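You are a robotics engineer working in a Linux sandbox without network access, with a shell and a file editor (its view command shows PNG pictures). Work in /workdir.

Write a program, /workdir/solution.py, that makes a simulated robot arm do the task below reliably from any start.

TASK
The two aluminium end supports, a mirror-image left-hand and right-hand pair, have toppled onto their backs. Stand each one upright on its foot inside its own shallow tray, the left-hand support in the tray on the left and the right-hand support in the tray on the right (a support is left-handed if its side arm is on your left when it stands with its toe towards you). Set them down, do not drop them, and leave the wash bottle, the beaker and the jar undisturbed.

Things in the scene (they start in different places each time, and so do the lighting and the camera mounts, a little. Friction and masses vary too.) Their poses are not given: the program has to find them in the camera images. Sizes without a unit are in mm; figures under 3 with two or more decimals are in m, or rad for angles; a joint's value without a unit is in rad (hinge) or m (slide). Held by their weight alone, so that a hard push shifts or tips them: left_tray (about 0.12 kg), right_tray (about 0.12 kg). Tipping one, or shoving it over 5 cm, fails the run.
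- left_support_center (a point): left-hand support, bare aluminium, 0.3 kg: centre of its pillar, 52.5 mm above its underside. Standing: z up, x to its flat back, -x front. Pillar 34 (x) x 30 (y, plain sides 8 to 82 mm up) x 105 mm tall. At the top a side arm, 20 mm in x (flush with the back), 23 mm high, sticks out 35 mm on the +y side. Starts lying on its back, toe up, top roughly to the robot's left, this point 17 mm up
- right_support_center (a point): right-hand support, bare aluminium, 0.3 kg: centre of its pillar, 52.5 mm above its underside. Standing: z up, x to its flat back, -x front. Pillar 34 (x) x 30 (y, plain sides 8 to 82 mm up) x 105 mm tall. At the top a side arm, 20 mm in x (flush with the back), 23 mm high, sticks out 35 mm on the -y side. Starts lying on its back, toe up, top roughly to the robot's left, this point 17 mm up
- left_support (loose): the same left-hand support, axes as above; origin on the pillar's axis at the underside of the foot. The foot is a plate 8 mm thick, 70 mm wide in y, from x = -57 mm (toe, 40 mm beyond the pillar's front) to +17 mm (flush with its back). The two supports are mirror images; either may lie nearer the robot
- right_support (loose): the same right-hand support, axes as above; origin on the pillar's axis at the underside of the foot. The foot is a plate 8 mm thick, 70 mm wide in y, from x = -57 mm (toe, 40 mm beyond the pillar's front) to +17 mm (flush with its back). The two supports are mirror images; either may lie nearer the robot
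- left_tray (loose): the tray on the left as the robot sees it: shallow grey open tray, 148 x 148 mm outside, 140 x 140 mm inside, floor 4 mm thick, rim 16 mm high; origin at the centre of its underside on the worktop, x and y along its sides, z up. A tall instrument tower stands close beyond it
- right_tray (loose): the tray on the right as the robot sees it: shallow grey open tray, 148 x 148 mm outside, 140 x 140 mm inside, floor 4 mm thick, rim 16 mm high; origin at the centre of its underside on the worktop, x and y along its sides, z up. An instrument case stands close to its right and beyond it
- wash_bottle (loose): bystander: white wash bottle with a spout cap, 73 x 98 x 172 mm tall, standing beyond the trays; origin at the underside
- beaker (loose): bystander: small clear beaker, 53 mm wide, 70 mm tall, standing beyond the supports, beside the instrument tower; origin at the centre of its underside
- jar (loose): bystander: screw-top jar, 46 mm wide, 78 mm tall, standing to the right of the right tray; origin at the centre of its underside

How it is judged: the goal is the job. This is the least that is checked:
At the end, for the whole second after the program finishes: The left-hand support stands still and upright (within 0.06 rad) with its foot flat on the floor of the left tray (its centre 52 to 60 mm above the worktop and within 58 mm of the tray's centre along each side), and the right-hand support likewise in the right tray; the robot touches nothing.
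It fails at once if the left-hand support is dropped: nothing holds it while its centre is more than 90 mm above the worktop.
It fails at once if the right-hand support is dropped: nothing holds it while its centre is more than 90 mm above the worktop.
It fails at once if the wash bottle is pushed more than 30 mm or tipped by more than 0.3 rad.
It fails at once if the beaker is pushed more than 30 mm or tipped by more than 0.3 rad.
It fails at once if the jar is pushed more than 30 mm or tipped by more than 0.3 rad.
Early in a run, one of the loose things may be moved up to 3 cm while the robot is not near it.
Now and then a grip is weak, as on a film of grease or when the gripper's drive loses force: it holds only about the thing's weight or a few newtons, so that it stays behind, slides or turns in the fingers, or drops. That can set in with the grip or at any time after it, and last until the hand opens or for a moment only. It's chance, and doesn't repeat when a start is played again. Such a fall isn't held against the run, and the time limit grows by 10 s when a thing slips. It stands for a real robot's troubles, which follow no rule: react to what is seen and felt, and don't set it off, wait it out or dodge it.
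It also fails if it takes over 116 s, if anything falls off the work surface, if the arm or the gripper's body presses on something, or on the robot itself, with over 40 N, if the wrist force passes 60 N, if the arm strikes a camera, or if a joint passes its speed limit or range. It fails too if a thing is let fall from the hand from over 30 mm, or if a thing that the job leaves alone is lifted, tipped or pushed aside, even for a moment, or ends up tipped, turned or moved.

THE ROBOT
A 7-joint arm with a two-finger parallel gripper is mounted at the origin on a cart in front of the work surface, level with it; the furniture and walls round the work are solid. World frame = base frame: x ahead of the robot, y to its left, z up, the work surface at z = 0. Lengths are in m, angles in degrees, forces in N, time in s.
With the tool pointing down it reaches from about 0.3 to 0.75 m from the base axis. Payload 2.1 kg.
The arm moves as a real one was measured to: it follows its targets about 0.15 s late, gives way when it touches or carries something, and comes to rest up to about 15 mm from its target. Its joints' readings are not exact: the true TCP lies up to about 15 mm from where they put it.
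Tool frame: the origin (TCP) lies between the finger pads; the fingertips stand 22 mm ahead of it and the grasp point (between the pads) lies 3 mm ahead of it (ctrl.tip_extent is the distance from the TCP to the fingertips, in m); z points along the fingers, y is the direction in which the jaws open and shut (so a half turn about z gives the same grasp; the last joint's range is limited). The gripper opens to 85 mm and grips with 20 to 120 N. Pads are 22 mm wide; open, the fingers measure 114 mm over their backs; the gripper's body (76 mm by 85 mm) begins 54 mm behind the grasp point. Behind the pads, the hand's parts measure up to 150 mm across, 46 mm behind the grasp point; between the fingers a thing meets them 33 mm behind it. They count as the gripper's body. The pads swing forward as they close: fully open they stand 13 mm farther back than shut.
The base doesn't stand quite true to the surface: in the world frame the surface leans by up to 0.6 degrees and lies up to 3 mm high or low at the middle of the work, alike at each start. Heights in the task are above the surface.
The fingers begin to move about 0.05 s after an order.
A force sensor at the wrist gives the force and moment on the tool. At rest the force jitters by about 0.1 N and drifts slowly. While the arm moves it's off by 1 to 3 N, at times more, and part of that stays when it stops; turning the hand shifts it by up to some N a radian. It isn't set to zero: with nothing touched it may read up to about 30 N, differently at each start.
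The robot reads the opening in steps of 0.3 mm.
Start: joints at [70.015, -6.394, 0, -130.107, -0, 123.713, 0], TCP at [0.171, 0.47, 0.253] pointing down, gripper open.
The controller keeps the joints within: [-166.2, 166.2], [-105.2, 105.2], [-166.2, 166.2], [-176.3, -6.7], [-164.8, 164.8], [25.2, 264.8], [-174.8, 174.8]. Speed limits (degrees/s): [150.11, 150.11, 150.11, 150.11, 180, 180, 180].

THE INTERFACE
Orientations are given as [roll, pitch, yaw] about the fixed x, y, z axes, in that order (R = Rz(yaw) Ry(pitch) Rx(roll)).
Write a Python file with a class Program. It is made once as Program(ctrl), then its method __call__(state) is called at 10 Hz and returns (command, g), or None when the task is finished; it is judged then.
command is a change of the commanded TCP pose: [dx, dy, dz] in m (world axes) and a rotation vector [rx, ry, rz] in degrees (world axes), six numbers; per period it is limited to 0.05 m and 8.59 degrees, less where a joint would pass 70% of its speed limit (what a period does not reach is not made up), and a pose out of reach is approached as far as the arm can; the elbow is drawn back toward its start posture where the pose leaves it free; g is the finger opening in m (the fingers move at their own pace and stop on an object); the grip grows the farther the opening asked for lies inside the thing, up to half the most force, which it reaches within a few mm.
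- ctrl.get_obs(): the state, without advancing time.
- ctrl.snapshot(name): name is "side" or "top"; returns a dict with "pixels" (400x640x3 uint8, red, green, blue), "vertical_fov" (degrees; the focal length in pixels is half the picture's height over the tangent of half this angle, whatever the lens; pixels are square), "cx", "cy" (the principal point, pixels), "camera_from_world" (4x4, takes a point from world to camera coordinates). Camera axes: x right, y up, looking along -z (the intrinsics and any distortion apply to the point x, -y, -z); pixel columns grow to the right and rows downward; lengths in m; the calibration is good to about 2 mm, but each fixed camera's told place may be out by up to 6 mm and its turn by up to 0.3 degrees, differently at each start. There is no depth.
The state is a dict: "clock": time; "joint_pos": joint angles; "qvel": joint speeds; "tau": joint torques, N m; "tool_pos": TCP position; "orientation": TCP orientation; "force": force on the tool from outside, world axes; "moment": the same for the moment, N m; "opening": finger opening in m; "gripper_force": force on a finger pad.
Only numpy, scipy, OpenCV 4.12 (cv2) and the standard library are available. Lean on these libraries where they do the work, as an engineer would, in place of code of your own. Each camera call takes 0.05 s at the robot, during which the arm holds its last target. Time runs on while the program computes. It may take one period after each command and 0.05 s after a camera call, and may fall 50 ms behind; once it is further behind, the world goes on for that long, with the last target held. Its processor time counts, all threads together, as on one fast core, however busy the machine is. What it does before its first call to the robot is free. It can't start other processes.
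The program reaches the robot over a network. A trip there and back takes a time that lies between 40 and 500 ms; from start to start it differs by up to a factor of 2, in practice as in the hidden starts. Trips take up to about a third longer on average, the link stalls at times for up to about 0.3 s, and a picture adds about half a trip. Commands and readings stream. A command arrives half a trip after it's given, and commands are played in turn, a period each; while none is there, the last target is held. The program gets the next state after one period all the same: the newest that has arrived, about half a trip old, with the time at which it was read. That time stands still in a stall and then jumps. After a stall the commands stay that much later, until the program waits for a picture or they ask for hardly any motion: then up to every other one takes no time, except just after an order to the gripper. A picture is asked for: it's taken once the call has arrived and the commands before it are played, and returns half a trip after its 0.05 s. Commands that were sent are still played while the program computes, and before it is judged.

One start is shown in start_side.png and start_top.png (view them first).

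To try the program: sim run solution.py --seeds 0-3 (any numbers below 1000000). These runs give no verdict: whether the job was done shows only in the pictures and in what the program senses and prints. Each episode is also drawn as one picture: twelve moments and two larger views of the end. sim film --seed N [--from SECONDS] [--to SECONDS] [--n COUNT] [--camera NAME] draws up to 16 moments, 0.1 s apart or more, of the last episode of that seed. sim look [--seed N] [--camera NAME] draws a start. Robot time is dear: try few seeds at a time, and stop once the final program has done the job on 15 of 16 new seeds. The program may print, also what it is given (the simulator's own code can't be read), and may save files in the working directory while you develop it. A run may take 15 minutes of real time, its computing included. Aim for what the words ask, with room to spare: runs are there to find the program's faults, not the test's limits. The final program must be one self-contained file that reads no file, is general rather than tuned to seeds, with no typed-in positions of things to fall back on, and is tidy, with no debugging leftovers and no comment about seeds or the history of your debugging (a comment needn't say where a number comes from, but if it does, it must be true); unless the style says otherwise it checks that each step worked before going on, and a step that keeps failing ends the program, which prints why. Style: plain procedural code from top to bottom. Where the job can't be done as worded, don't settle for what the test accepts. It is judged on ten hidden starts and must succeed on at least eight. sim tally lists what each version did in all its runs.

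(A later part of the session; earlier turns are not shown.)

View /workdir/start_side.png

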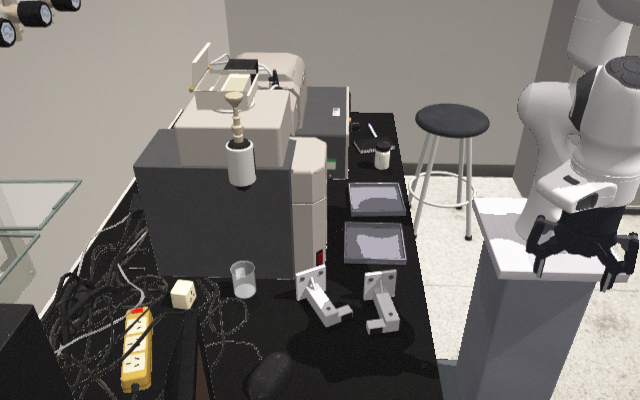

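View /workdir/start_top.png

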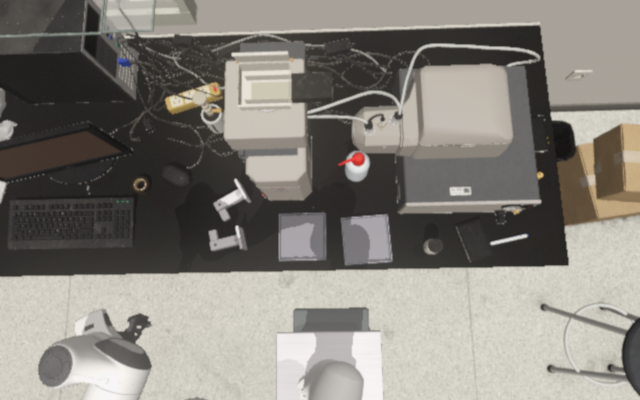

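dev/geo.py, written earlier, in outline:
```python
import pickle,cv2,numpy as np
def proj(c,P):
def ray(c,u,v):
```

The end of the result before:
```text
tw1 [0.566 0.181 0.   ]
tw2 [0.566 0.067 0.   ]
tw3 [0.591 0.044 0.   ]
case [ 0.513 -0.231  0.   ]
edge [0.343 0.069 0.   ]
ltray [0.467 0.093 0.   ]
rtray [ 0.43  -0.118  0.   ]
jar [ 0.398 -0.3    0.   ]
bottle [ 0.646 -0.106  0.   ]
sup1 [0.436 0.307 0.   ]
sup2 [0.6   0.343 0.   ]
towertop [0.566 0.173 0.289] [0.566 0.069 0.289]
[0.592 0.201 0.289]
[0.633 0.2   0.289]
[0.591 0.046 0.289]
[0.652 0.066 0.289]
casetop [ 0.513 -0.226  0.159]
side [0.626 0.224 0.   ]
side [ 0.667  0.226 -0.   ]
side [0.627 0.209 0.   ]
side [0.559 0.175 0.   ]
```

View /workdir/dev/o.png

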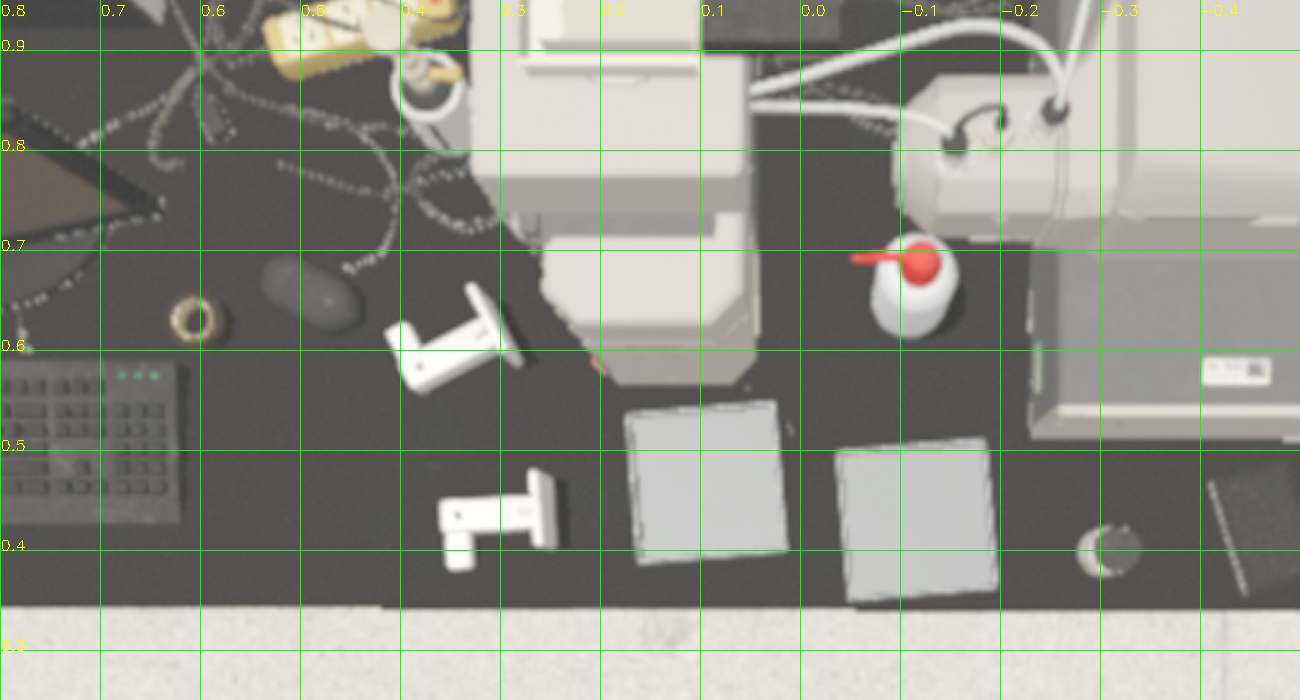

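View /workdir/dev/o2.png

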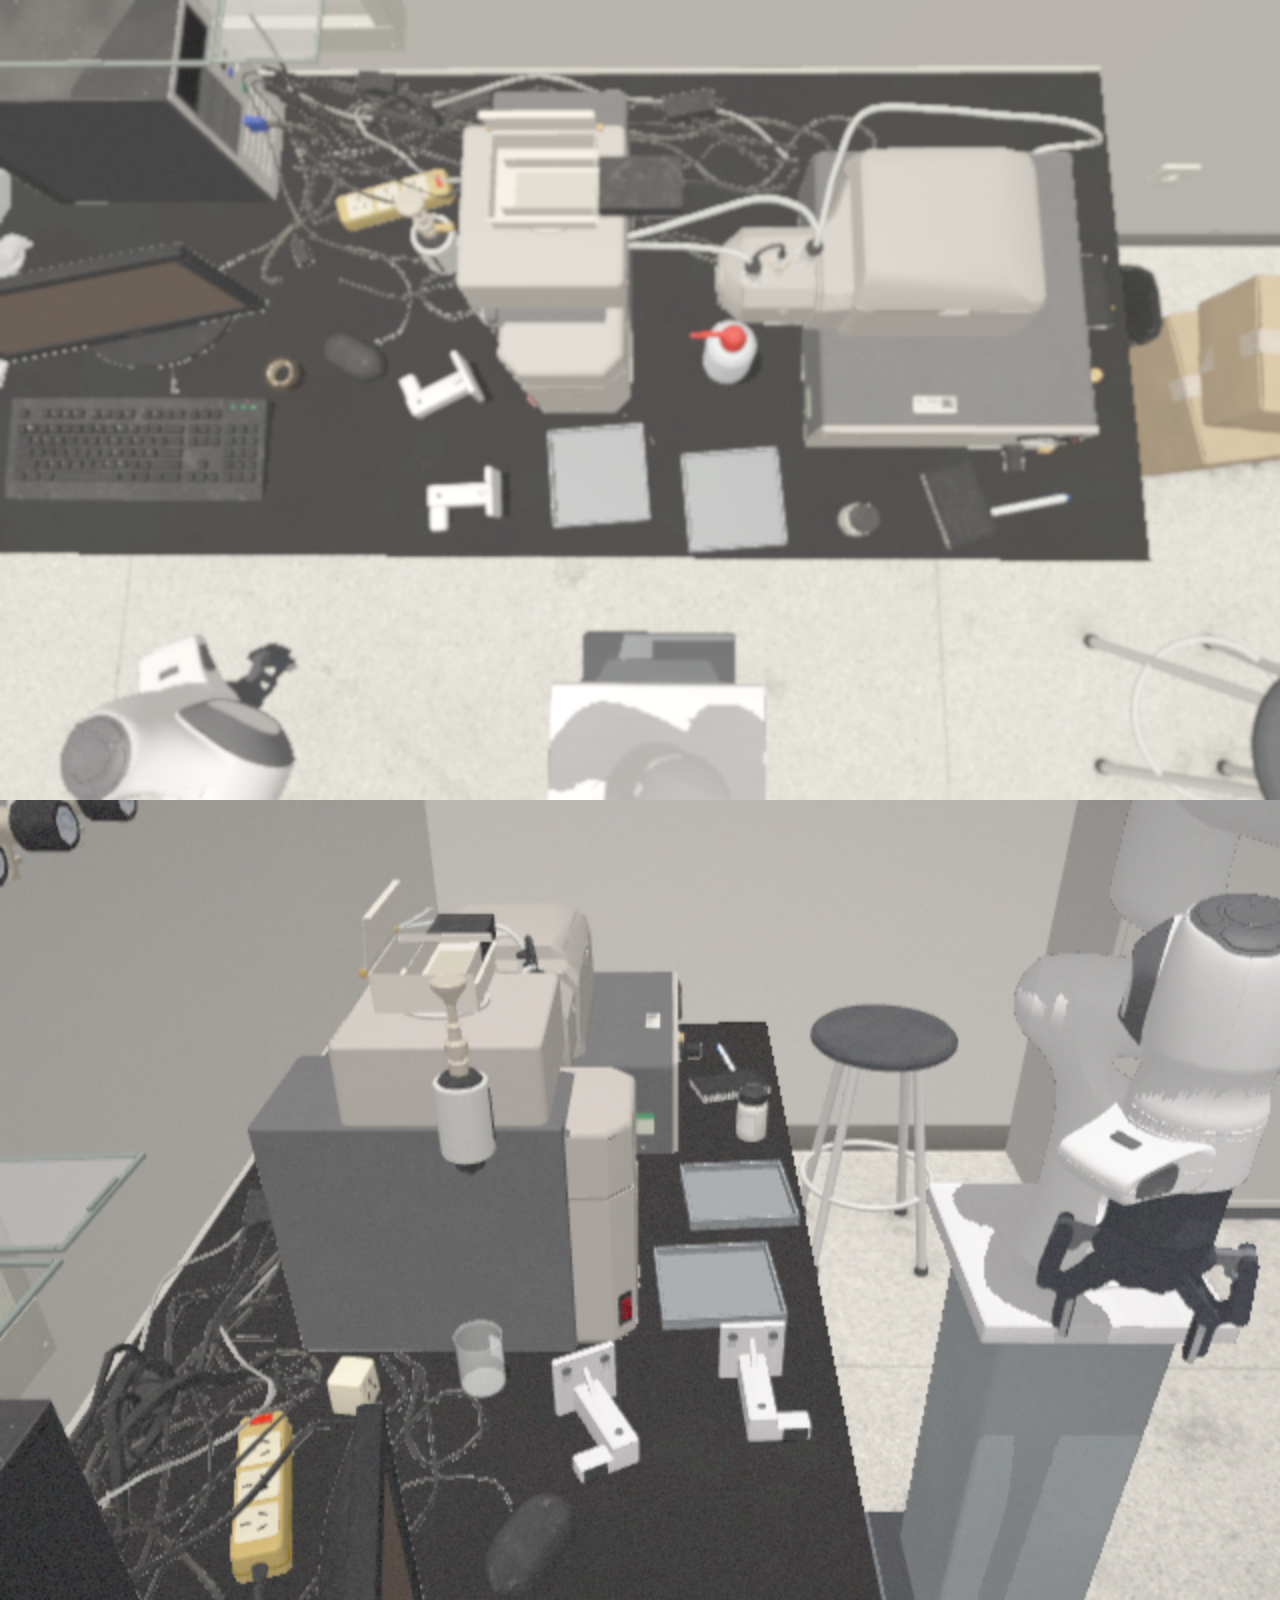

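```bash
cd /workdir; cat > dev/vis.py <<'E'
import itertools

import cv2
import numpy as np
from scipy.optimize import least_squares
from scipy.spatial.transform import Rotation

cv2.setNumThreads(1)
X, Y, Z = np.eye(3)


def turn(axis, degrees):
    return Rotation.from_rotvec(np.radians(degrees) * axis).as_matrix()


def pose(rotation, position):
    result = np.eye(4)
    result[:3, :3], result[:3, 3] = rotation, position
    return result


def apply(transform, points):
    return points @ transform[:3, :3].T + transform[:3, 3]


def shifted(transform, offset):
    return pose(transform[:3, :3], transform[:3, 3] + offset)


def stepped(transform, step):
    """The pose moved by step[:3] and turned about its own origin by the rotation vector step[3:]."""
    return pose(cv2.Rodrigues(step[3:])[0] @ transform[:3, :3], transform[:3, 3] + step[:3])


def step_between(start, end):
    return np.r_[end[:3, 3] - start[:3, 3], Rotation.from_matrix(end[:3, :3] @ start[:3, :3].T).as_rotvec()]


def grid(*axes):
    return np.stack(np.meshgrid(*axes, indexing="ij"), -1).reshape(-1, len(axes))


def boxes_mm(*extents):
    """Boxes given as (x0, x1, y0, y1, z0, z1) in mm, as (low corner, high corner) in m."""
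    return np.array(extents, float).reshape(-1, 3, 2).transpose(0, 2, 1) / 1000


def box_distance(points, boxes):
    """Signed distance from each point to the nearest of the boxes."""
    excess = np.maximum(boxes[:, 0] - points[:, None], points[:, None] - boxes[:, 1])
    return (np.linalg.norm(np.maximum(excess, 0), axis=2) + np.minimum(excess.max(2), 0)).min(1)


def edge_samples(boxes, spacing):
    """Points on the creases of a union of boxes, and the direction of the crease at each."""
    points, directions = [], []
    for (low, high), axis in itertools.product(boxes, range(3)):
        spans = list(zip(low, high))
        count = max(1, round((high[axis] - low[axis]) / spacing))
        spans[axis] = np.linspace(low[axis], high[axis], 2 * count + 1)[1::2]
        samples = grid(*spans)
        quadrants = grid(*[[0] if k == axis else [-2e-4, 2e-4] for k in range(3)])
        filled = sum(box_distance(samples + offset, boxes) < 0 for offset in quadrants)
        points.extend(samples[filled % 2 == 1])
        directions.extend([np.eye(3)[axis]] * np.sum(filled % 2 == 1))
    return np.array(points), np.array(directions)


def make_shape(boxes, core_mm, spacing):
    return {"boxes": boxes, "core": np.array(core_mm) / 1000,
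            "fine": edge_samples(boxes, spacing), "coarse": edge_samples(boxes, 3 * spacing)}


PILLAR = (-17, 17, -15, 15, -44.5, 52.5)
FOOT = (-57, 17, -35, 35, -52.5, -44.5)
CORE = [(0, 0, -25), (0, 0, 0), (0, 0, 20), (0, 0, 40), (-40, 22, -48), (-40, -22, -48), (0, 25, -48), (0, -25, -48)]
SUPPORTS = {
    "left": make_shape(boxes_mm(PILLAR, FOOT, (-3, 17, 15, 50, 29.5, 52.5)), CORE + [(-2, 28, 38), (-2, 42, 38)], 0.005),
    "right": make_shape(boxes_mm(PILLAR, FOOT, (-3, 17, -50, -15, 29.5, 52.5)), CORE + [(-2, -28, 38), (-2, -42, 38)], 0.005),
}
TRAY = make_shape(boxes_mm((-74, 74, -74, 74, 0, 16)), grid([-60, 0, 60], [-60, 0, 60], [10]), 0.008)
NO_BOXES = boxes_mm()


def project(view, points):
    """Pixel column and row of world points."""
    local = apply(view["camera_from_world"].astype(points.dtype), points)
    scale = view["focal"] / local[..., 2]
    return np.stack([view["cx"] - local[..., 0] * scale, view["cy"] + local[..., 1] * scale], -1)


def sample(image, pixels):
    return cv2.remap(image, pixels.astype(np.float32), None, cv2.INTER_LINEAR)


def prepare(view):
    view = dict(view)
    view["focal"] = float(view["pixels"].shape[0] / 2 / np.tan(np.radians(view["vertical_fov"] / 2)))
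    grey = view["grey"] = cv2.GaussianBlur(view["pixels"].mean(2, dtype=np.float32), (0, 0), 0.7)
    bench = project(view, grid(np.linspace(.36, .55, 20), np.linspace(-.25, .5, 60), [0.0]))
    dark = np.percentile(sample(grey, bench[None]), 30)
    view["bright"] = np.clip((grey - dark - 20) / 25, 0, 1).astype(np.float32)
    slope, angle = cv2.cartToPolar(cv2.Scharr(grey, -1, 1, 0) / 32, cv2.Scharr(grey, -1, 0, 1) / 32)
    strength = slope ** 2 / (slope ** 2 + 5 ** 2)
    view["edges"] = [cv2.GaussianBlur(strength * np.square(np.square(np.square(np.cos(angle - k * np.pi / 8)))), (0, 0), 1.0) for k in range(8)]
    return view


def hidden(points, eye, boxes):
    """Whether the line of sight from each point to the eye passes through one of the boxes."""
    rays = (eye - points)[:, None] + 1e-12
    first, second = (boxes[:, 0] + 2e-4 - points[:, None]) / rays, (boxes[:, 1] - 2e-4 - points[:, None]) / rays
    return (np.maximum(np.minimum(first, second).max(2), 0) < np.maximum(first, second).min(2)).any(1)


def visible_edges(view, shape, where, density, screens=()):
    """The edge samples that the camera sees, and the edge's normal in the picture at each."""
    points, directions = shape[density]
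    eye = np.linalg.inv(view["camera_from_world"])[:3, 3]
    for screen_pose, boxes in [(where, shape["boxes"]), *screens]:
        back = np.linalg.inv(screen_pose)
        seen = ~hidden(apply(back @ where, points), apply(back, eye), boxes)
        points, directions = points[seen], directions[seen]
    along = project(view, apply(where, points + 1e-3 * directions)) - project(view, apply(where, points))
    length = np.linalg.norm(along, axis=1)
    seen = length > 0.12
    return points[seen], along[seen, ::-1] * [1, -1] / length[seen, None]


def search(views, shape, rotation, positions, screens=()):
    """The score and pose of the position at which the shape, so turned, best matches the pictures."""
    scores, count, dark = np.zeros(len(positions)), 5, np.zeros(len(positions))
    places = positions.astype(np.float32)[:, None]
    for view in views:
        points, normals = visible_edges(view, shape, pose(rotation, positions.mean(0)), "coarse", screens)
        pixels = project(view, places + (points @ rotation.T).astype(np.float32))
        channels = np.round(np.arctan2(normals[:, 1], normals[:, 0]) * 8 / np.pi).astype(int) % 8
        for channel in set(channels):
            scores += sample(view["edges"][channel], pixels[:, channels == channel]).sum(1)
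        count += len(points)
        if not screens:
            dark += 1 - sample(view["bright"], project(view, places + (shape["core"] @ rotation.T).astype(np.float32))).mean(1)
    scores = scores / count - 0.5 * dark / len(views)
    return scores.max(), pose(rotation, positions[scores.argmax()])


def match_edges(view, shape, where, reach, screens=()):
    """Pairs the visible edge samples with the picture's edges within `reach` pixels."""
    points, normals = visible_edges(view, shape, where, "fine", screens)
    if not len(points):
        return points, normals, normals, np.zeros(0)
    pixels = project(view, apply(where, points))
    offsets = np.arange(-reach - 1, reach + 1.01, 0.5)
    profile = sample(view["grey"], pixels[:, None] + offsets[:, None] * normals[:, None])
    slope = np.abs(profile[:, 2:] - profile[:, :-2])
    before, middle, after = slope[:, :-2], slope[:, 1:-1], slope[:, 2:]
    strength = middle ** 2 / (middle ** 2 + 5 ** 2) * ((middle >= before) & (middle > after))
    peak = offsets[2:-2] + 0.25 * (after - before) / np.maximum(2 * middle - before - after, 1e-6)
    best = np.arange(len(points)), np.argmax(strength * np.exp(-0.5 * (offsets[2:-2] / reach) ** 2), 1)
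    weights = strength[best]
    return points, normals, pixels + np.where(weights > 0, peak[best], 0)[:, None] * normals, weights


def edge_errors(view, where, match):
    points, normals, targets, weights = match
    return weights * ((project(view, apply(where, points)) - targets) * normals).sum(1)


FLAT = np.diag([0.01, 0.01, 0, 0, 0, 0.2])[[0, 1, 5]]
FREE = np.diag([0.01, 0.01, 0.01, 0.2, 0.2, 0.2])


def refine(views, shape, where, freedom, screens=()):
    """Fits the pose to the pictures' edges; gives the share of the edges that match, and the pose."""
    for reach in (4, 3, 2, 2):
        matches = [match_edges(view, shape, where, reach, screens) for view in views]

        def errors(x):
            moved = stepped(where, x @ freedom)
            return np.concatenate([x] + [edge_errors(view, moved, match) for view, match in zip(views, matches)])

        fit = least_squares(errors, np.zeros(len(freedom)), loss="soft_l1", f_scale=0.15 * reach, max_nfev=5)
        where = stepped(where, fit.x @ freedom)
    weights = np.concatenate([match[3] for match in matches])
    misses = fit.fun[len(freedom):] / np.maximum(weights, 1e-6)
    return np.sum(weights * np.exp(-0.5 * (misses / 0.8) ** 2)) / (len(weights) + 5), where


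def find_trays(view):
    places = grid(np.arange(.36, .62, .006), np.arange(-.3, .3, .006), [0.0])
    places = places[sample(view["bright"], project(view, places[:, None] + 0.6 * TRAY["core"])).mean(1) > 0.9]
    found = []
    for _ in range(2):
        best = max((search([view], TRAY, turn(Z, yaw), places) for yaw in range(-45, 45, 6)), key=lambda r: r[0])
        found.append(refine([view], TRAY, best[1], FLAT))
        places = places[np.linalg.norm(places - best[1][:3, 3], axis=1) > .13]
    return sorted(found, key=lambda r: -r[1][1, 3])


def near(views, shape, where, span):
    steps = np.arange(-span, span + 1e-4, 0.003)
    return refine(views, shape, search(views, shape, where[:3, :3], where[:3, 3] + grid(steps, steps, [0]))[1], FLAT)


def find_lying(view, shape):
    places = grid(np.arange(.35, .70, .005), np.arange(.2, .5, .005), [0.017])
    places = places[sample(view["bright"], project(view, places[None]))[0] > 0.9]
    found = sorted((search([view], shape, turn(Z, yaw) @ turn(Y, 90), places) for yaw in range(0, 360, 10)), key=lambda r: -r[0])
    return max((refine([view], shape, w, FLAT) for _, w in found[:4]), key=lambda r: r[0])


def align_cameras(views, things):
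    """Corrects the cameras' told poses so that both agree on things that rest on the worktop."""
    matches = [[match_edges(view, shape, near([view], shape, where, .024)[1], 2) for shape, where in things] for view in views]
    spread = np.array([0.003] * 3 + [np.radians(0.15)] * 3)

    def cameras(x):
        return [stepped(np.eye(4), step * spread) @ view["camera_from_world"] for view, step in zip(views, x[:12].reshape(2, 6))]

    def errors(x):
        places = [stepped(where, step @ FLAT) for (_, where), step in zip(things, x[12:].reshape(-1, 3))]
        return np.concatenate([x[:12]] + [0.4*edge_errors({**view, "camera_from_world": camera}, where, match)
                                          for view, camera, row in zip(views, cameras(x), matches) for where, match in zip(places, row)])

    x = least_squares(errors, np.zeros(12 + 3 * len(things)), max_nfev=5).x
    return cameras(x)
E
cat > dev/t1.py <<'E'
from vis import *
from geo import S
import time
np.set_printoptions(precision=3,suppress=True)
def draw(v,items,box,f=4):
    x0,x1,y0,y1=box
    im=cv2.resize(v['pixels'][y0:y1,x0:x1,::-1],None,fx=f,fy=f,interpolation=cv2.INTER_CUBIC)
    for sh,w in items:
        for p in project(v,apply(w,visible_edges(v,sh,w,'fine')[0])): cv2.circle(im,(int((p[0]-x0+.5)*f),int((p[1]-y0+.5)*f)),1,(0,0,255),-1)
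    return im
ims=[]
for i,s in enumerate(S):
    t=time.process_time()
    V=[prepare(s['top']),prepare(s['side'])]
    r=find_trays(V[0])+[find_lying(V[0],SUPPORTS[k]) for k in SUPPORTS]
    th=list(zip([TRAY,TRAY,*SUPPORTS.values()],[w for _,w in r]))
    d=[(near([V[1]],sh,w,.024)) for sh,w in th]
    for v,c in zip(V,align_cameras(V,th)): v['camera_from_world']=c
    r2=[near(V,sh,w,.015) for sh,w in th]
    r3=[refine(V,sh,w[1],FREE) for (sh,_),w in zip(th,r2)]
    print(i,'t',round(time.process_time()-t,2))
    for k,(a,b,c,e) in enumerate(zip(r,d,r2,r3)): print('  %.2f %.2f %.2f'%(a[0],b[0],c[0]),c[1][:2,3],'yaw %.0f'%np.degrees(np.arctan2(*c[1][1::-1,0 if k<2 else 2])),'side-top',((b[1]-a[1])[:2,3]*1000).round(1),'free',(step_between(c[1],e[1])*[1000,1000,1000,57,57,57]).round(1))
    it=[(sh,w[1]) for (sh,_),w in zip(th,r2)]
    if i in(1,8,10): ims.append(np.hstack([draw(V[0],it,(180,420,120,300),3),draw(V[1],it,(250,450,165,345),3)]))
cv2.imwrite('dev/o.png',np.vstack(ims))
E
OPENBLAS_NUM_THREADS=1 python3 dev/t1.py
```

View /workdir/dev/o.png

```text
0 t 0.55
  0.83 0.84 0.86 [0.463 0.097] yaw 5 side-top [-5.3 13.5] free [ 0.  -0.2  0.2 -0.6  0.   0. ]
  0.81 0.82 0.82 [ 0.427 -0.11 ] yaw 5 side-top [-3.9 12.8] free [ 0.1  0.4  1.5 -0.7  0.5 -0. ]
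  0.76 0.74 0.78 [0.431 0.302] yaw 93 side-top [-5.8 11.6] free [-0.3 -0.1 -0.1 -0.6  1.5 -0.5]
  0.75 0.69 0.73 [0.59  0.345] yaw 118 side-top [-7.6 14. ] free [-0.2 -0.7 -1.6  0.1  0.5  0.1]
1 t 0.56
  0.83 0.87 0.87 [0.424 0.095] yaw -2 side-top [ 3.2 -7.4] free [-0.   0.3  1.2 -0.6  0.6 -0.1]
  0.83 0.84 0.86 [ 0.455 -0.127] yaw -5 side-top [ 3. -9.] free [-0.1  0.3  1.6 -0.8  0.5 -0.1]
  0.74 0.67 0.69 [0.564 0.305] yaw 125 side-top [ 3.8 -4. ] free [-0.2 -0.2 -1.4  1.   0.2  0.2]
  0.77 0.73 0.76 [0.412 0.351] yaw 107 side-top [ 3.5 -5.4] free [-0.1 -0.1 -0.2 -0.1  0.3 -0. ]
2 t 0.54
  0.77 0.82 0.81 [0.461 0.088] yaw 0 side-top [ 3.2 14.7] free [-0.  -0.3 -0.3 -0.7  0.  -0.1]
  0.77 0.85 0.83 [ 0.469 -0.13 ] yaw 1 side-top [ 4.4 16.3] free [ 0.  -0.1  0.9 -1.   0.  -0.1]
  0.79 0.70 0.77 [0.414 0.284] yaw 96 side-top [ 3.  12.3] free [-0.2 -0.4 -0.9 -0.6  0.6 -0. ]
  0.67 0.57 0.64 [0.414 0.284] yaw 96 side-top [ 2.8 12.8] free [-0.1 -0.2 -0.9 -0.5  0.3  0. ]
3 t 0.55
  0.81 0.80 0.83 [0.429 0.074] yaw -1 side-top [0.2 3.9] free [ 0.1 -0.1  1.1 -1.4  0.2  0. ]
  0.78 0.80 0.79 [ 0.449 -0.116] yaw -3 side-top [-1.1 -1.5] free [ 0.1  1.   4.1 -1.4  0.1 -0.1]
  0.68 0.77 0.72 [0.569 0.307] yaw 113 side-top [0.4 5.1] free [-0.  -0.7 -1.3 -0.1  0.2 -0.1]
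  0.82 0.77 0.80 [0.406 0.295] yaw 98 side-top [0.3 4.1] free [-0.2 -0.3 -0.4 -0.6  0.7 -0.1]
4 t 0.55
  0.85 0.84 0.87 [0.455 0.087] yaw 0 side-top [7.6 5.6] free [-0.  -0.1  0.3 -0.7  0.1 -0. ]
  0.86 0.82 0.84 [ 0.425 -0.113] yaw 3 side-top [8.9 3.9] free [ 0.   0.4  1.7 -0.6  0.5  0. ]
  0.77 0.76 0.78 [0.417 0.302] yaw 96 side-top [6.2 4. ] free [-0.1  0.1  0.3 -0.2  0.8 -0.2]
  0.69 0.75 0.72 [0.587 0.345] yaw 101 side-top [5.  8.2] free [-0.1 -0.7 -1.8 -0.4  0.5 -0.1]
5 t 0.56
  0.84 0.86 0.87 [0.433 0.086] yaw -2 side-top [1.3 2.5] free [ 0.   0.1  0.9 -0.9  0.5 -0. ]
  0.83 0.82 0.83 [ 0.439 -0.126] yaw 4 side-top [2.1 0.8] free [ 0.1  0.5  1.7 -0.8  0.3 -0. ]
  0.78 0.78 0.80 [0.425 0.331] yaw 93 side-top [-0.   3.3] free [-0.1 -0.  -0.1 -0.1  0.6 -0.1]
  0.69 0.77 0.73 [0.577 0.29 ] yaw 100 side-top [0.1 6.1] free [-0.2 -0.7 -1.4 -0.2  0.5 -0.2]
6 t 0.59
  0.86 0.84 0.87 [0.431 0.065] yaw -7 side-top [-0.   8.4] free [-0.1 -0.1  1.3 -1.1  0.1 -0. ]
  0.85 0.80 0.83 [ 0.465 -0.109] yaw -6 side-top [-1.3  7.6] free [ 0.  -0.3  1.3 -1.4 -0.5  0. ]
  0.79 0.76 0.79 [0.416 0.305] yaw 105 side-top [0.7 9.2] free [-0.1 -0.3 -0.6 -0.1  0.2  0. ]
  0.70 0.77 0.73 [0.608 0.327] yaw 104 side-top [ 0.5 10.5] free [ 0.1 -0.7 -1.4 -0.3  0.1 -0. ]
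7 t 0.58
  0.81 0.81 0.83 [0.446 0.075] yaw -3 side-top [0.2 3. ] free [-0.  -0.   0.8 -0.8  0.3 -0. ]
  0.83 0.77 0.81 [ 0.445 -0.121] yaw 7 side-top [-0.4  1. ] free [ 0.3  0.4  1.9 -1.   0.1  0. ]
  0.72 0.79 0.76 [0.587 0.347] yaw 100 side-top [-0.8  5.9] free [-0.1 -0.7 -1.5 -0.4  0.8 -0.1]
  0.73 0.69 0.72 [0.407 0.341] yaw 122 side-top [0.2 4.2] free [ 0.  -0.3 -0.5 -0.1 -0.3  0.1]
8 t 0.55
  0.79 0.81 0.85 [0.443 0.067] yaw -4 side-top [-1.8 -9. ] free [-0.   0.   0.8 -0.7  0.4 -0. ]
  0.77 0.81 0.80 [ 0.431 -0.115] yaw -3 side-top [ -2.1 -13.8] free [ 0.2  0.8  2.5 -0.8  0.   0.1]
  0.73 0.71 0.73 [0.396 0.343] yaw 120 side-top [-2.7 -7.4] free [-0.1 -0.2 -0.1 -0.3  0.3 -0.1]
  0.63 0.78 0.71 [0.601 0.303] yaw 106 side-top [-1.7 -4.6] free [ 0.  -1.  -1.7 -0.5  0.2 -0.1]
9 t 0.55
  0.84 0.85 0.88 [0.454 0.096] yaw 1 side-top [-2.6 14.4] free [-0.1  0.   0.6 -0.5  0.4 -0. ]
  0.82 0.87 0.87 [ 0.462 -0.114] yaw 1 side-top [-1.  16.7] free [-0.   0.1  0.9 -0.7  0.3 -0. ]
  0.69 0.64 0.68 [0.565 0.306] yaw 118 side-top [-5.3 14.9] free [-0.5 -0.9 -1.9  0.6  1.1 -0.3]
  0.79 0.71 0.78 [0.429 0.329] yaw 97 side-top [-4.  12.3] free [-0.2 -0.1 -0.  -0.1  0.7 -0.1]
10 t 0.56
  0.84 0.79 0.83 [0.464 0.099] yaw 1 side-top [0.5 9.8] free [ 0.   0.2  0.9 -0.5  0.2 -0. ]
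  0.86 0.85 0.85 [ 0.456 -0.106] yaw -5 side-top [1.4 9.9] free [-0.1  0.3  1.6 -0.6  0.5 -0. ]
  0.79 0.73 0.78 [0.437 0.298] yaw 98 side-top [-0.   9.8] free [-0.1  0.1 -0.1  0.3  0.6 -0.2]
  0.78 0.66 0.70 [0.576 0.287] yaw 122 side-top [ 0.  12.4] free [-0.  -0.5 -1.7  0.8  0.2  0. ]
11 t 0.6
  0.82 0.82 0.83 [0.451 0.075] yaw 2 side-top [18.  -0.5] free [ 0.   0.2  0.4 -0.2 -0.   0. ]
  0.81 0.81 0.81 [ 0.437 -0.138] yaw 2 side-top [18.8 -3.4] free [ 0.2  0.7  1.8 -0.4  0.1 -0. ]
  0.81 0.71 0.77 [0.413 0.316] yaw 94 side-top [16.2  0.6] free [-0.3 -0.4 -0.2 -1.   1.  -0.2]
  0.71 0.75 0.72 [0.585 0.348] yaw 97 side-top [16.3  4.4] free [ 0.1 -0.8 -2.1 -0.6  0.4 -0.3]
```

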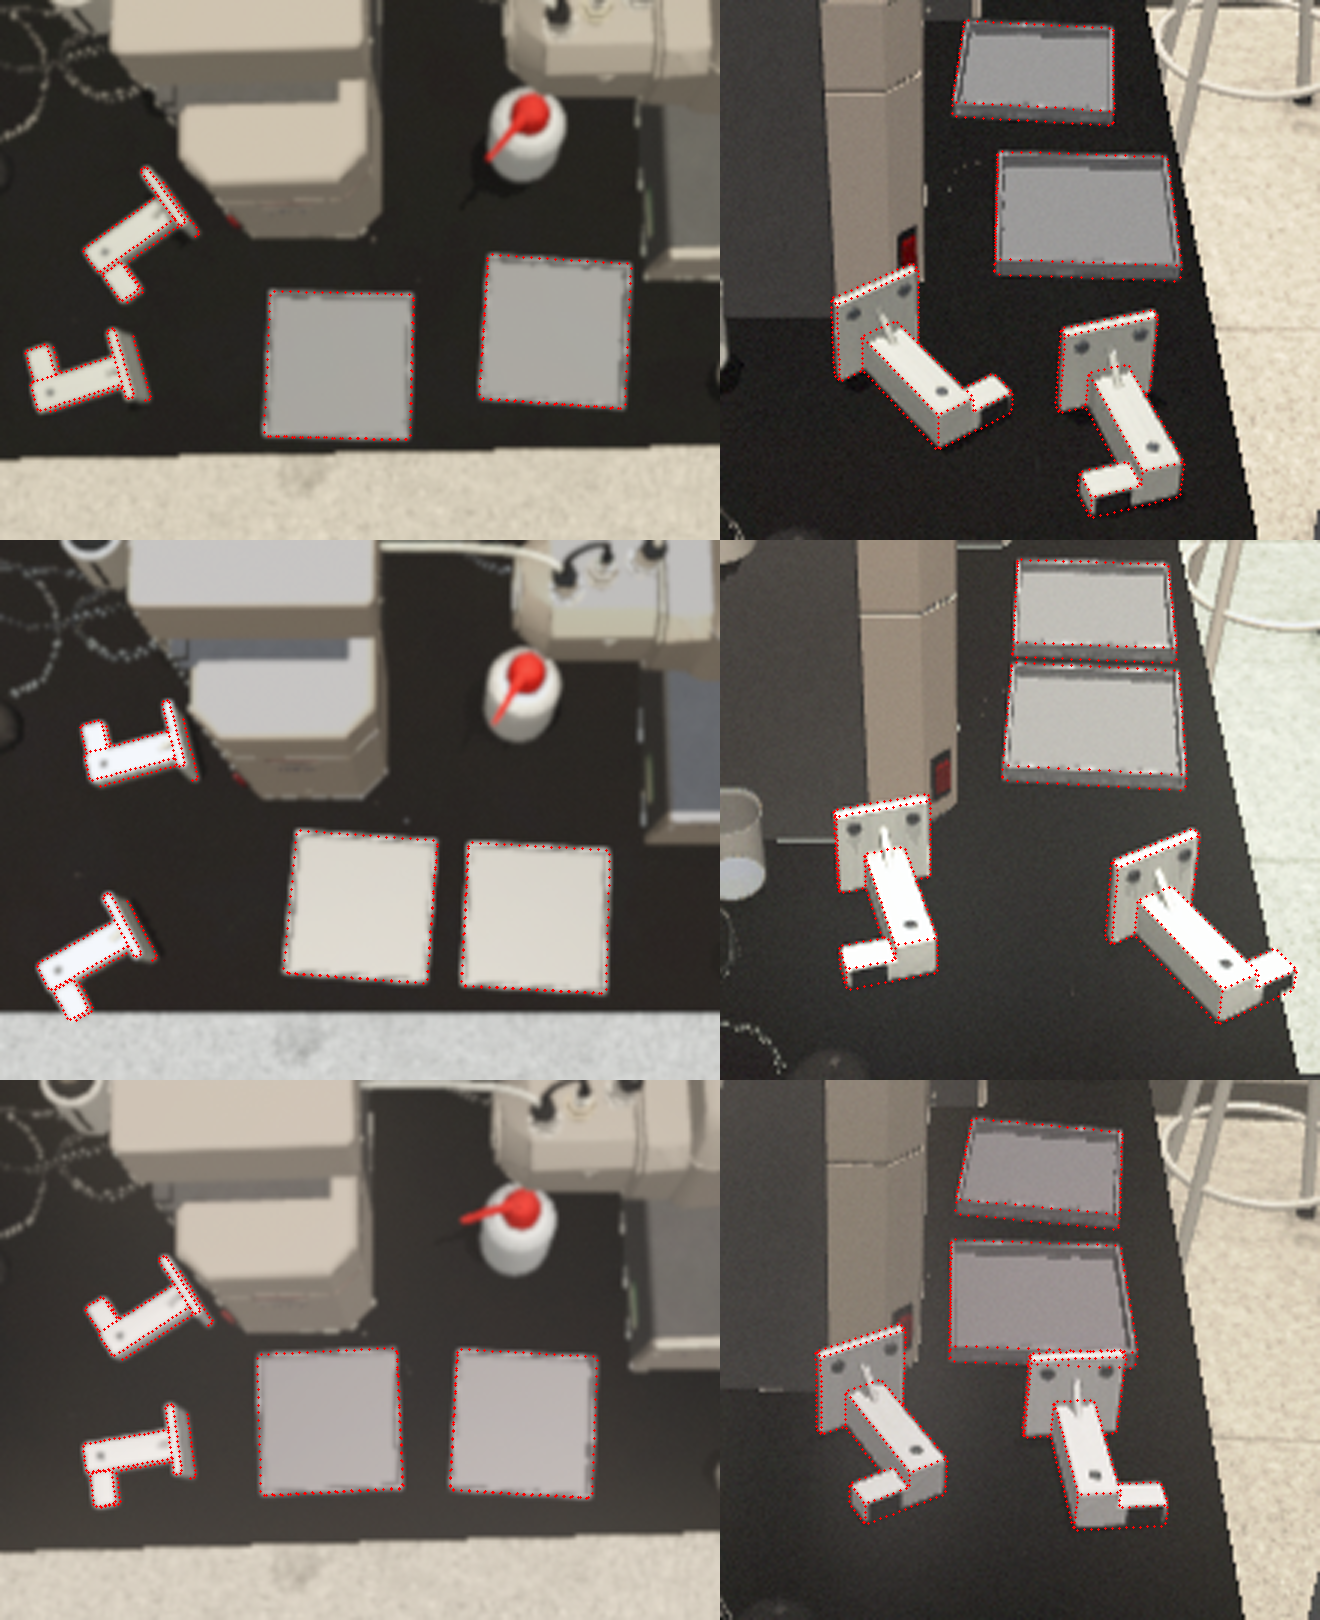

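```bash
cd /workdir; cat > dev/kin.py <<'E'
from vis import *
DH=[(0,.333,0),(0,0,-90),(0,.316,90),(.0825,0,90),(-.0825,.384,-90),(0,0,90),(.088,0,90)]
Q0=np.radians([70.015,-6.394,0,-130.107,0,123.713,0])
def frames(q,L=.107+.155):
    T=np.eye(4);out=[]
    for (a,d,al),t in zip(DH,q):
        T=T@pose(turn(X,al),[a,0,0])@pose(turn(Z,np.degrees(t)),[0,0,d]);out.append(T)
    return out+[T@pose(np.eye(3),[0,0,L])]
def ik(T,q,L,n=40):
    for _ in range(n):
        F=frames(q,L);e=step_between(F[-1],T)
        J=np.array([np.r_[np.cross(f[:3,2],F[-1][:3,3]-f[:3,3]),f[:3,2]] for f in F[:7]]).T
        P=np.linalg.pinv(J);d=P@e+.3*(np.eye(7)-P@J)@(Q0-q)
        q=q+d/max(1,abs(d).max()/.3)
    return q
if __name__=='__main__':
    np.set_printoptions(precision=4,suppress=True)
    q=np.radians([7.00153077e+01,-6.08821777,0.002,-130.068472,0,123.721656,0]);print(frames(q,0)[-1]); L=frames(q,0)[-1][2,3]-.2509642;print(L)
    def tool(lean,tilt,flip,p): return pose(turn(Z,lean)@turn(Y,tilt)@turn(X,180)@turn(Z,flip),p)
    for flip in(0,180):
        for p in([.42,.32,.025],[.6,.33,.025]):
            for l in(90,130): print('pick',flip,p,l,np.degrees(ik(tool(l,45,flip,p),Q0+np.r_[np.zeros(6),flip/100],L)).round())
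        for p in([.44,.08,.06],[.44,-.12,.06]):
            for l in(-90,-110,-135,-160,-180):
                q=ik(tool(l,45,flip+180,p),Q0+np.r_[-1,np.zeros(5),-1+flip/60],L);print('place',flip,p,l,np.degrees(q).round(),frames(q)[3][:3,3].round(2),frames(q)[5][:3,3].round(2))
E
python3 dev/kin.py; python3 - <<'E'
import cv2
a=cv2.imread('/workdir/start_side.png')[130:300,500:640];b=cv2.imread('/workdir/start_top.png')[230:400,30:170]
import numpy as np
cv2.imwrite('/workdir/dev/o.png',cv2.resize((255*(np.hstack([a,b])/255)**.7).astype('u1'),None,fx=5,fy=5,interpolation=cv2.INTER_CUBIC))
E
```

View /workdir/dev/o.png

```text
[[ 0.3417  0.9398 -0.0015  0.1712]
 [ 0.9398 -0.3417 -0.0042  0.4709]
 [-0.0045  0.     -1.      0.5094]
 [ 0.      0.      0.      1.    ]]
0.2583973735306297
pick 0 [0.42, 0.32, 0.025] 90 [ 59.  44. -11. -97. -21. 104. -30.]
pick 0 [0.42, 0.32, 0.025] 130 [  66.   32.  -14. -121.  -49.  128.  -37.]
pick 0 [0.6, 0.33, 0.025] 90 [ 47.  78. -17. -35. -17.  83. -49.]
pick 0 [0.6, 0.33, 0.025] 130 [ 55.  49. -18. -92. -42. 129. -56.]
place 0 [0.44, 0.08, 0.06] -90 [  14.   17.  -21. -139.   67.  123. -152.] [0.17 0.01 0.61] [ 0.4  -0.05  0.3 ]
place 0 [0.44, 0.08, 0.06] -110 [  26.   13.  -30. -148.   87.  131. -151.] [0.14 0.02 0.62] [ 0.36 -0.03  0.3 ]
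place 0 [0.44, 0.08, 0.06] -135 [  47.   10.  -43. -154.  119.  142. -152.] [0.12 0.04 0.63] [0.32 0.02 0.3 ]
place 0 [0.44, 0.08, 0.06] -160 [ 125.  -49. -123. -167.   12.  237.  -53.] [ 0.21 -0.18  0.51] [0.21 0.07 0.21]
place 0 [0.44, 0.08, 0.06] -180 [  41.   30.  -21. -167.   10.  236.   18.] [0.19 0.12 0.57] [0.2  0.05 0.18]
place 0 [0.44, -0.12, 0.06] -90 [ -14.   26.  -19. -125.   48.  110. -156.] [ 0.19 -0.08  0.58] [ 0.4  -0.25  0.3 ]
place 0 [0.44, -0.12, 0.06] -110 [  -6.   21.  -27. -135.   64.  118. -153.] [ 0.18 -0.06  0.6 ] [ 0.36 -0.23  0.3 ]
place 0 [0.44, -0.12, 0.06] -135 [  10.   16.  -40. -146.   88.  128. -150.] [ 0.16 -0.03  0.62] [ 0.32 -0.18  0.3 ]
place 0 [0.44, -0.12, 0.06] -160 [  79.  -46. -120. -163.  -12.  205.  -64.] [ 0.02 -0.26  0.52] [ 0.22 -0.12  0.22]
place 0 [0.44, -0.12, 0.06] -180 [  96.  -46. -123. -166.    6.  230.  -55.] [ 0.1  -0.25  0.52] [ 0.22 -0.05  0.21]
pick 180 [0.42, 0.32, 0.025] 90 [ 84.  53. -40. -98.   2. 107. 135.]
pick 180 [0.42, 0.32, 0.025] 130 [ 112.   57.  -58. -124.    7.  142.  106.]
pick 180 [0.6, 0.33, 0.025] 90 [ 52.  80. -30. -36.  -5.  84. 128.]
pick 180 [0.6, 0.33, 0.025] 130 [ 81.  63. -49. -95.  -3. 138. 102.]
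place 180 [0.44, 0.08, 0.06] -90 [  22.   19.  -29. -139.   69.  120.   27.] [0.17 0.03 0.61] [ 0.4  -0.05  0.3 ]
place 180 [0.44, 0.08, 0.06] -110 [  27.   13.  -31. -148.   88.  131.   29.] [0.15 0.03 0.62] [ 0.36 -0.03  0.3 ]
place 180 [0.44, 0.08, 0.06] -135 [  36.    9.  -32. -154.  119.  143.   27.] [0.12 0.03 0.63] [0.32 0.02 0.3 ]
place 180 [0.44, 0.08, 0.06] -160 [  47.    8.  -36. -154.  159.  153.   16.] [0.11 0.05 0.64] [0.32 0.06 0.3 ]
place 180 [0.44, 0.08, 0.06] -180 [   7.   29.   13. -165.   20.  240.  178.] [0.22 0.05 0.57] [0.2  0.08 0.18]
place 180 [0.44, -0.12, 0.06] -90 [  -1.   29.  -32. -124.   53.  106.   21.] [ 0.21 -0.05  0.58] [ 0.41 -0.24  0.3 ]
place 180 [0.44, -0.12, 0.06] -110 [   3.   23.  -36. -135.   67.  114.   26.] [ 0.19 -0.04  0.6 ] [ 0.36 -0.23  0.3 ]
place 180 [0.44, -0.12, 0.06] -135 [  11.   16.  -40. -146.   88.  127.   30.] [ 0.16 -0.03  0.62] [ 0.32 -0.18  0.3 ]
place 180 [0.44, -0.12, 0.06] -160 [  22.   11.  -43. -153.  118.  141.   29.] [ 0.13 -0.01  0.63] [ 0.3  -0.12  0.3 ]
place 180 [0.44, -0.12, 0.06] -180 [  82.  -76. -107. -163.   30.  239.   86.] [ 0.03 -0.32  0.39] [ 0.26 -0.03  0.25]
```

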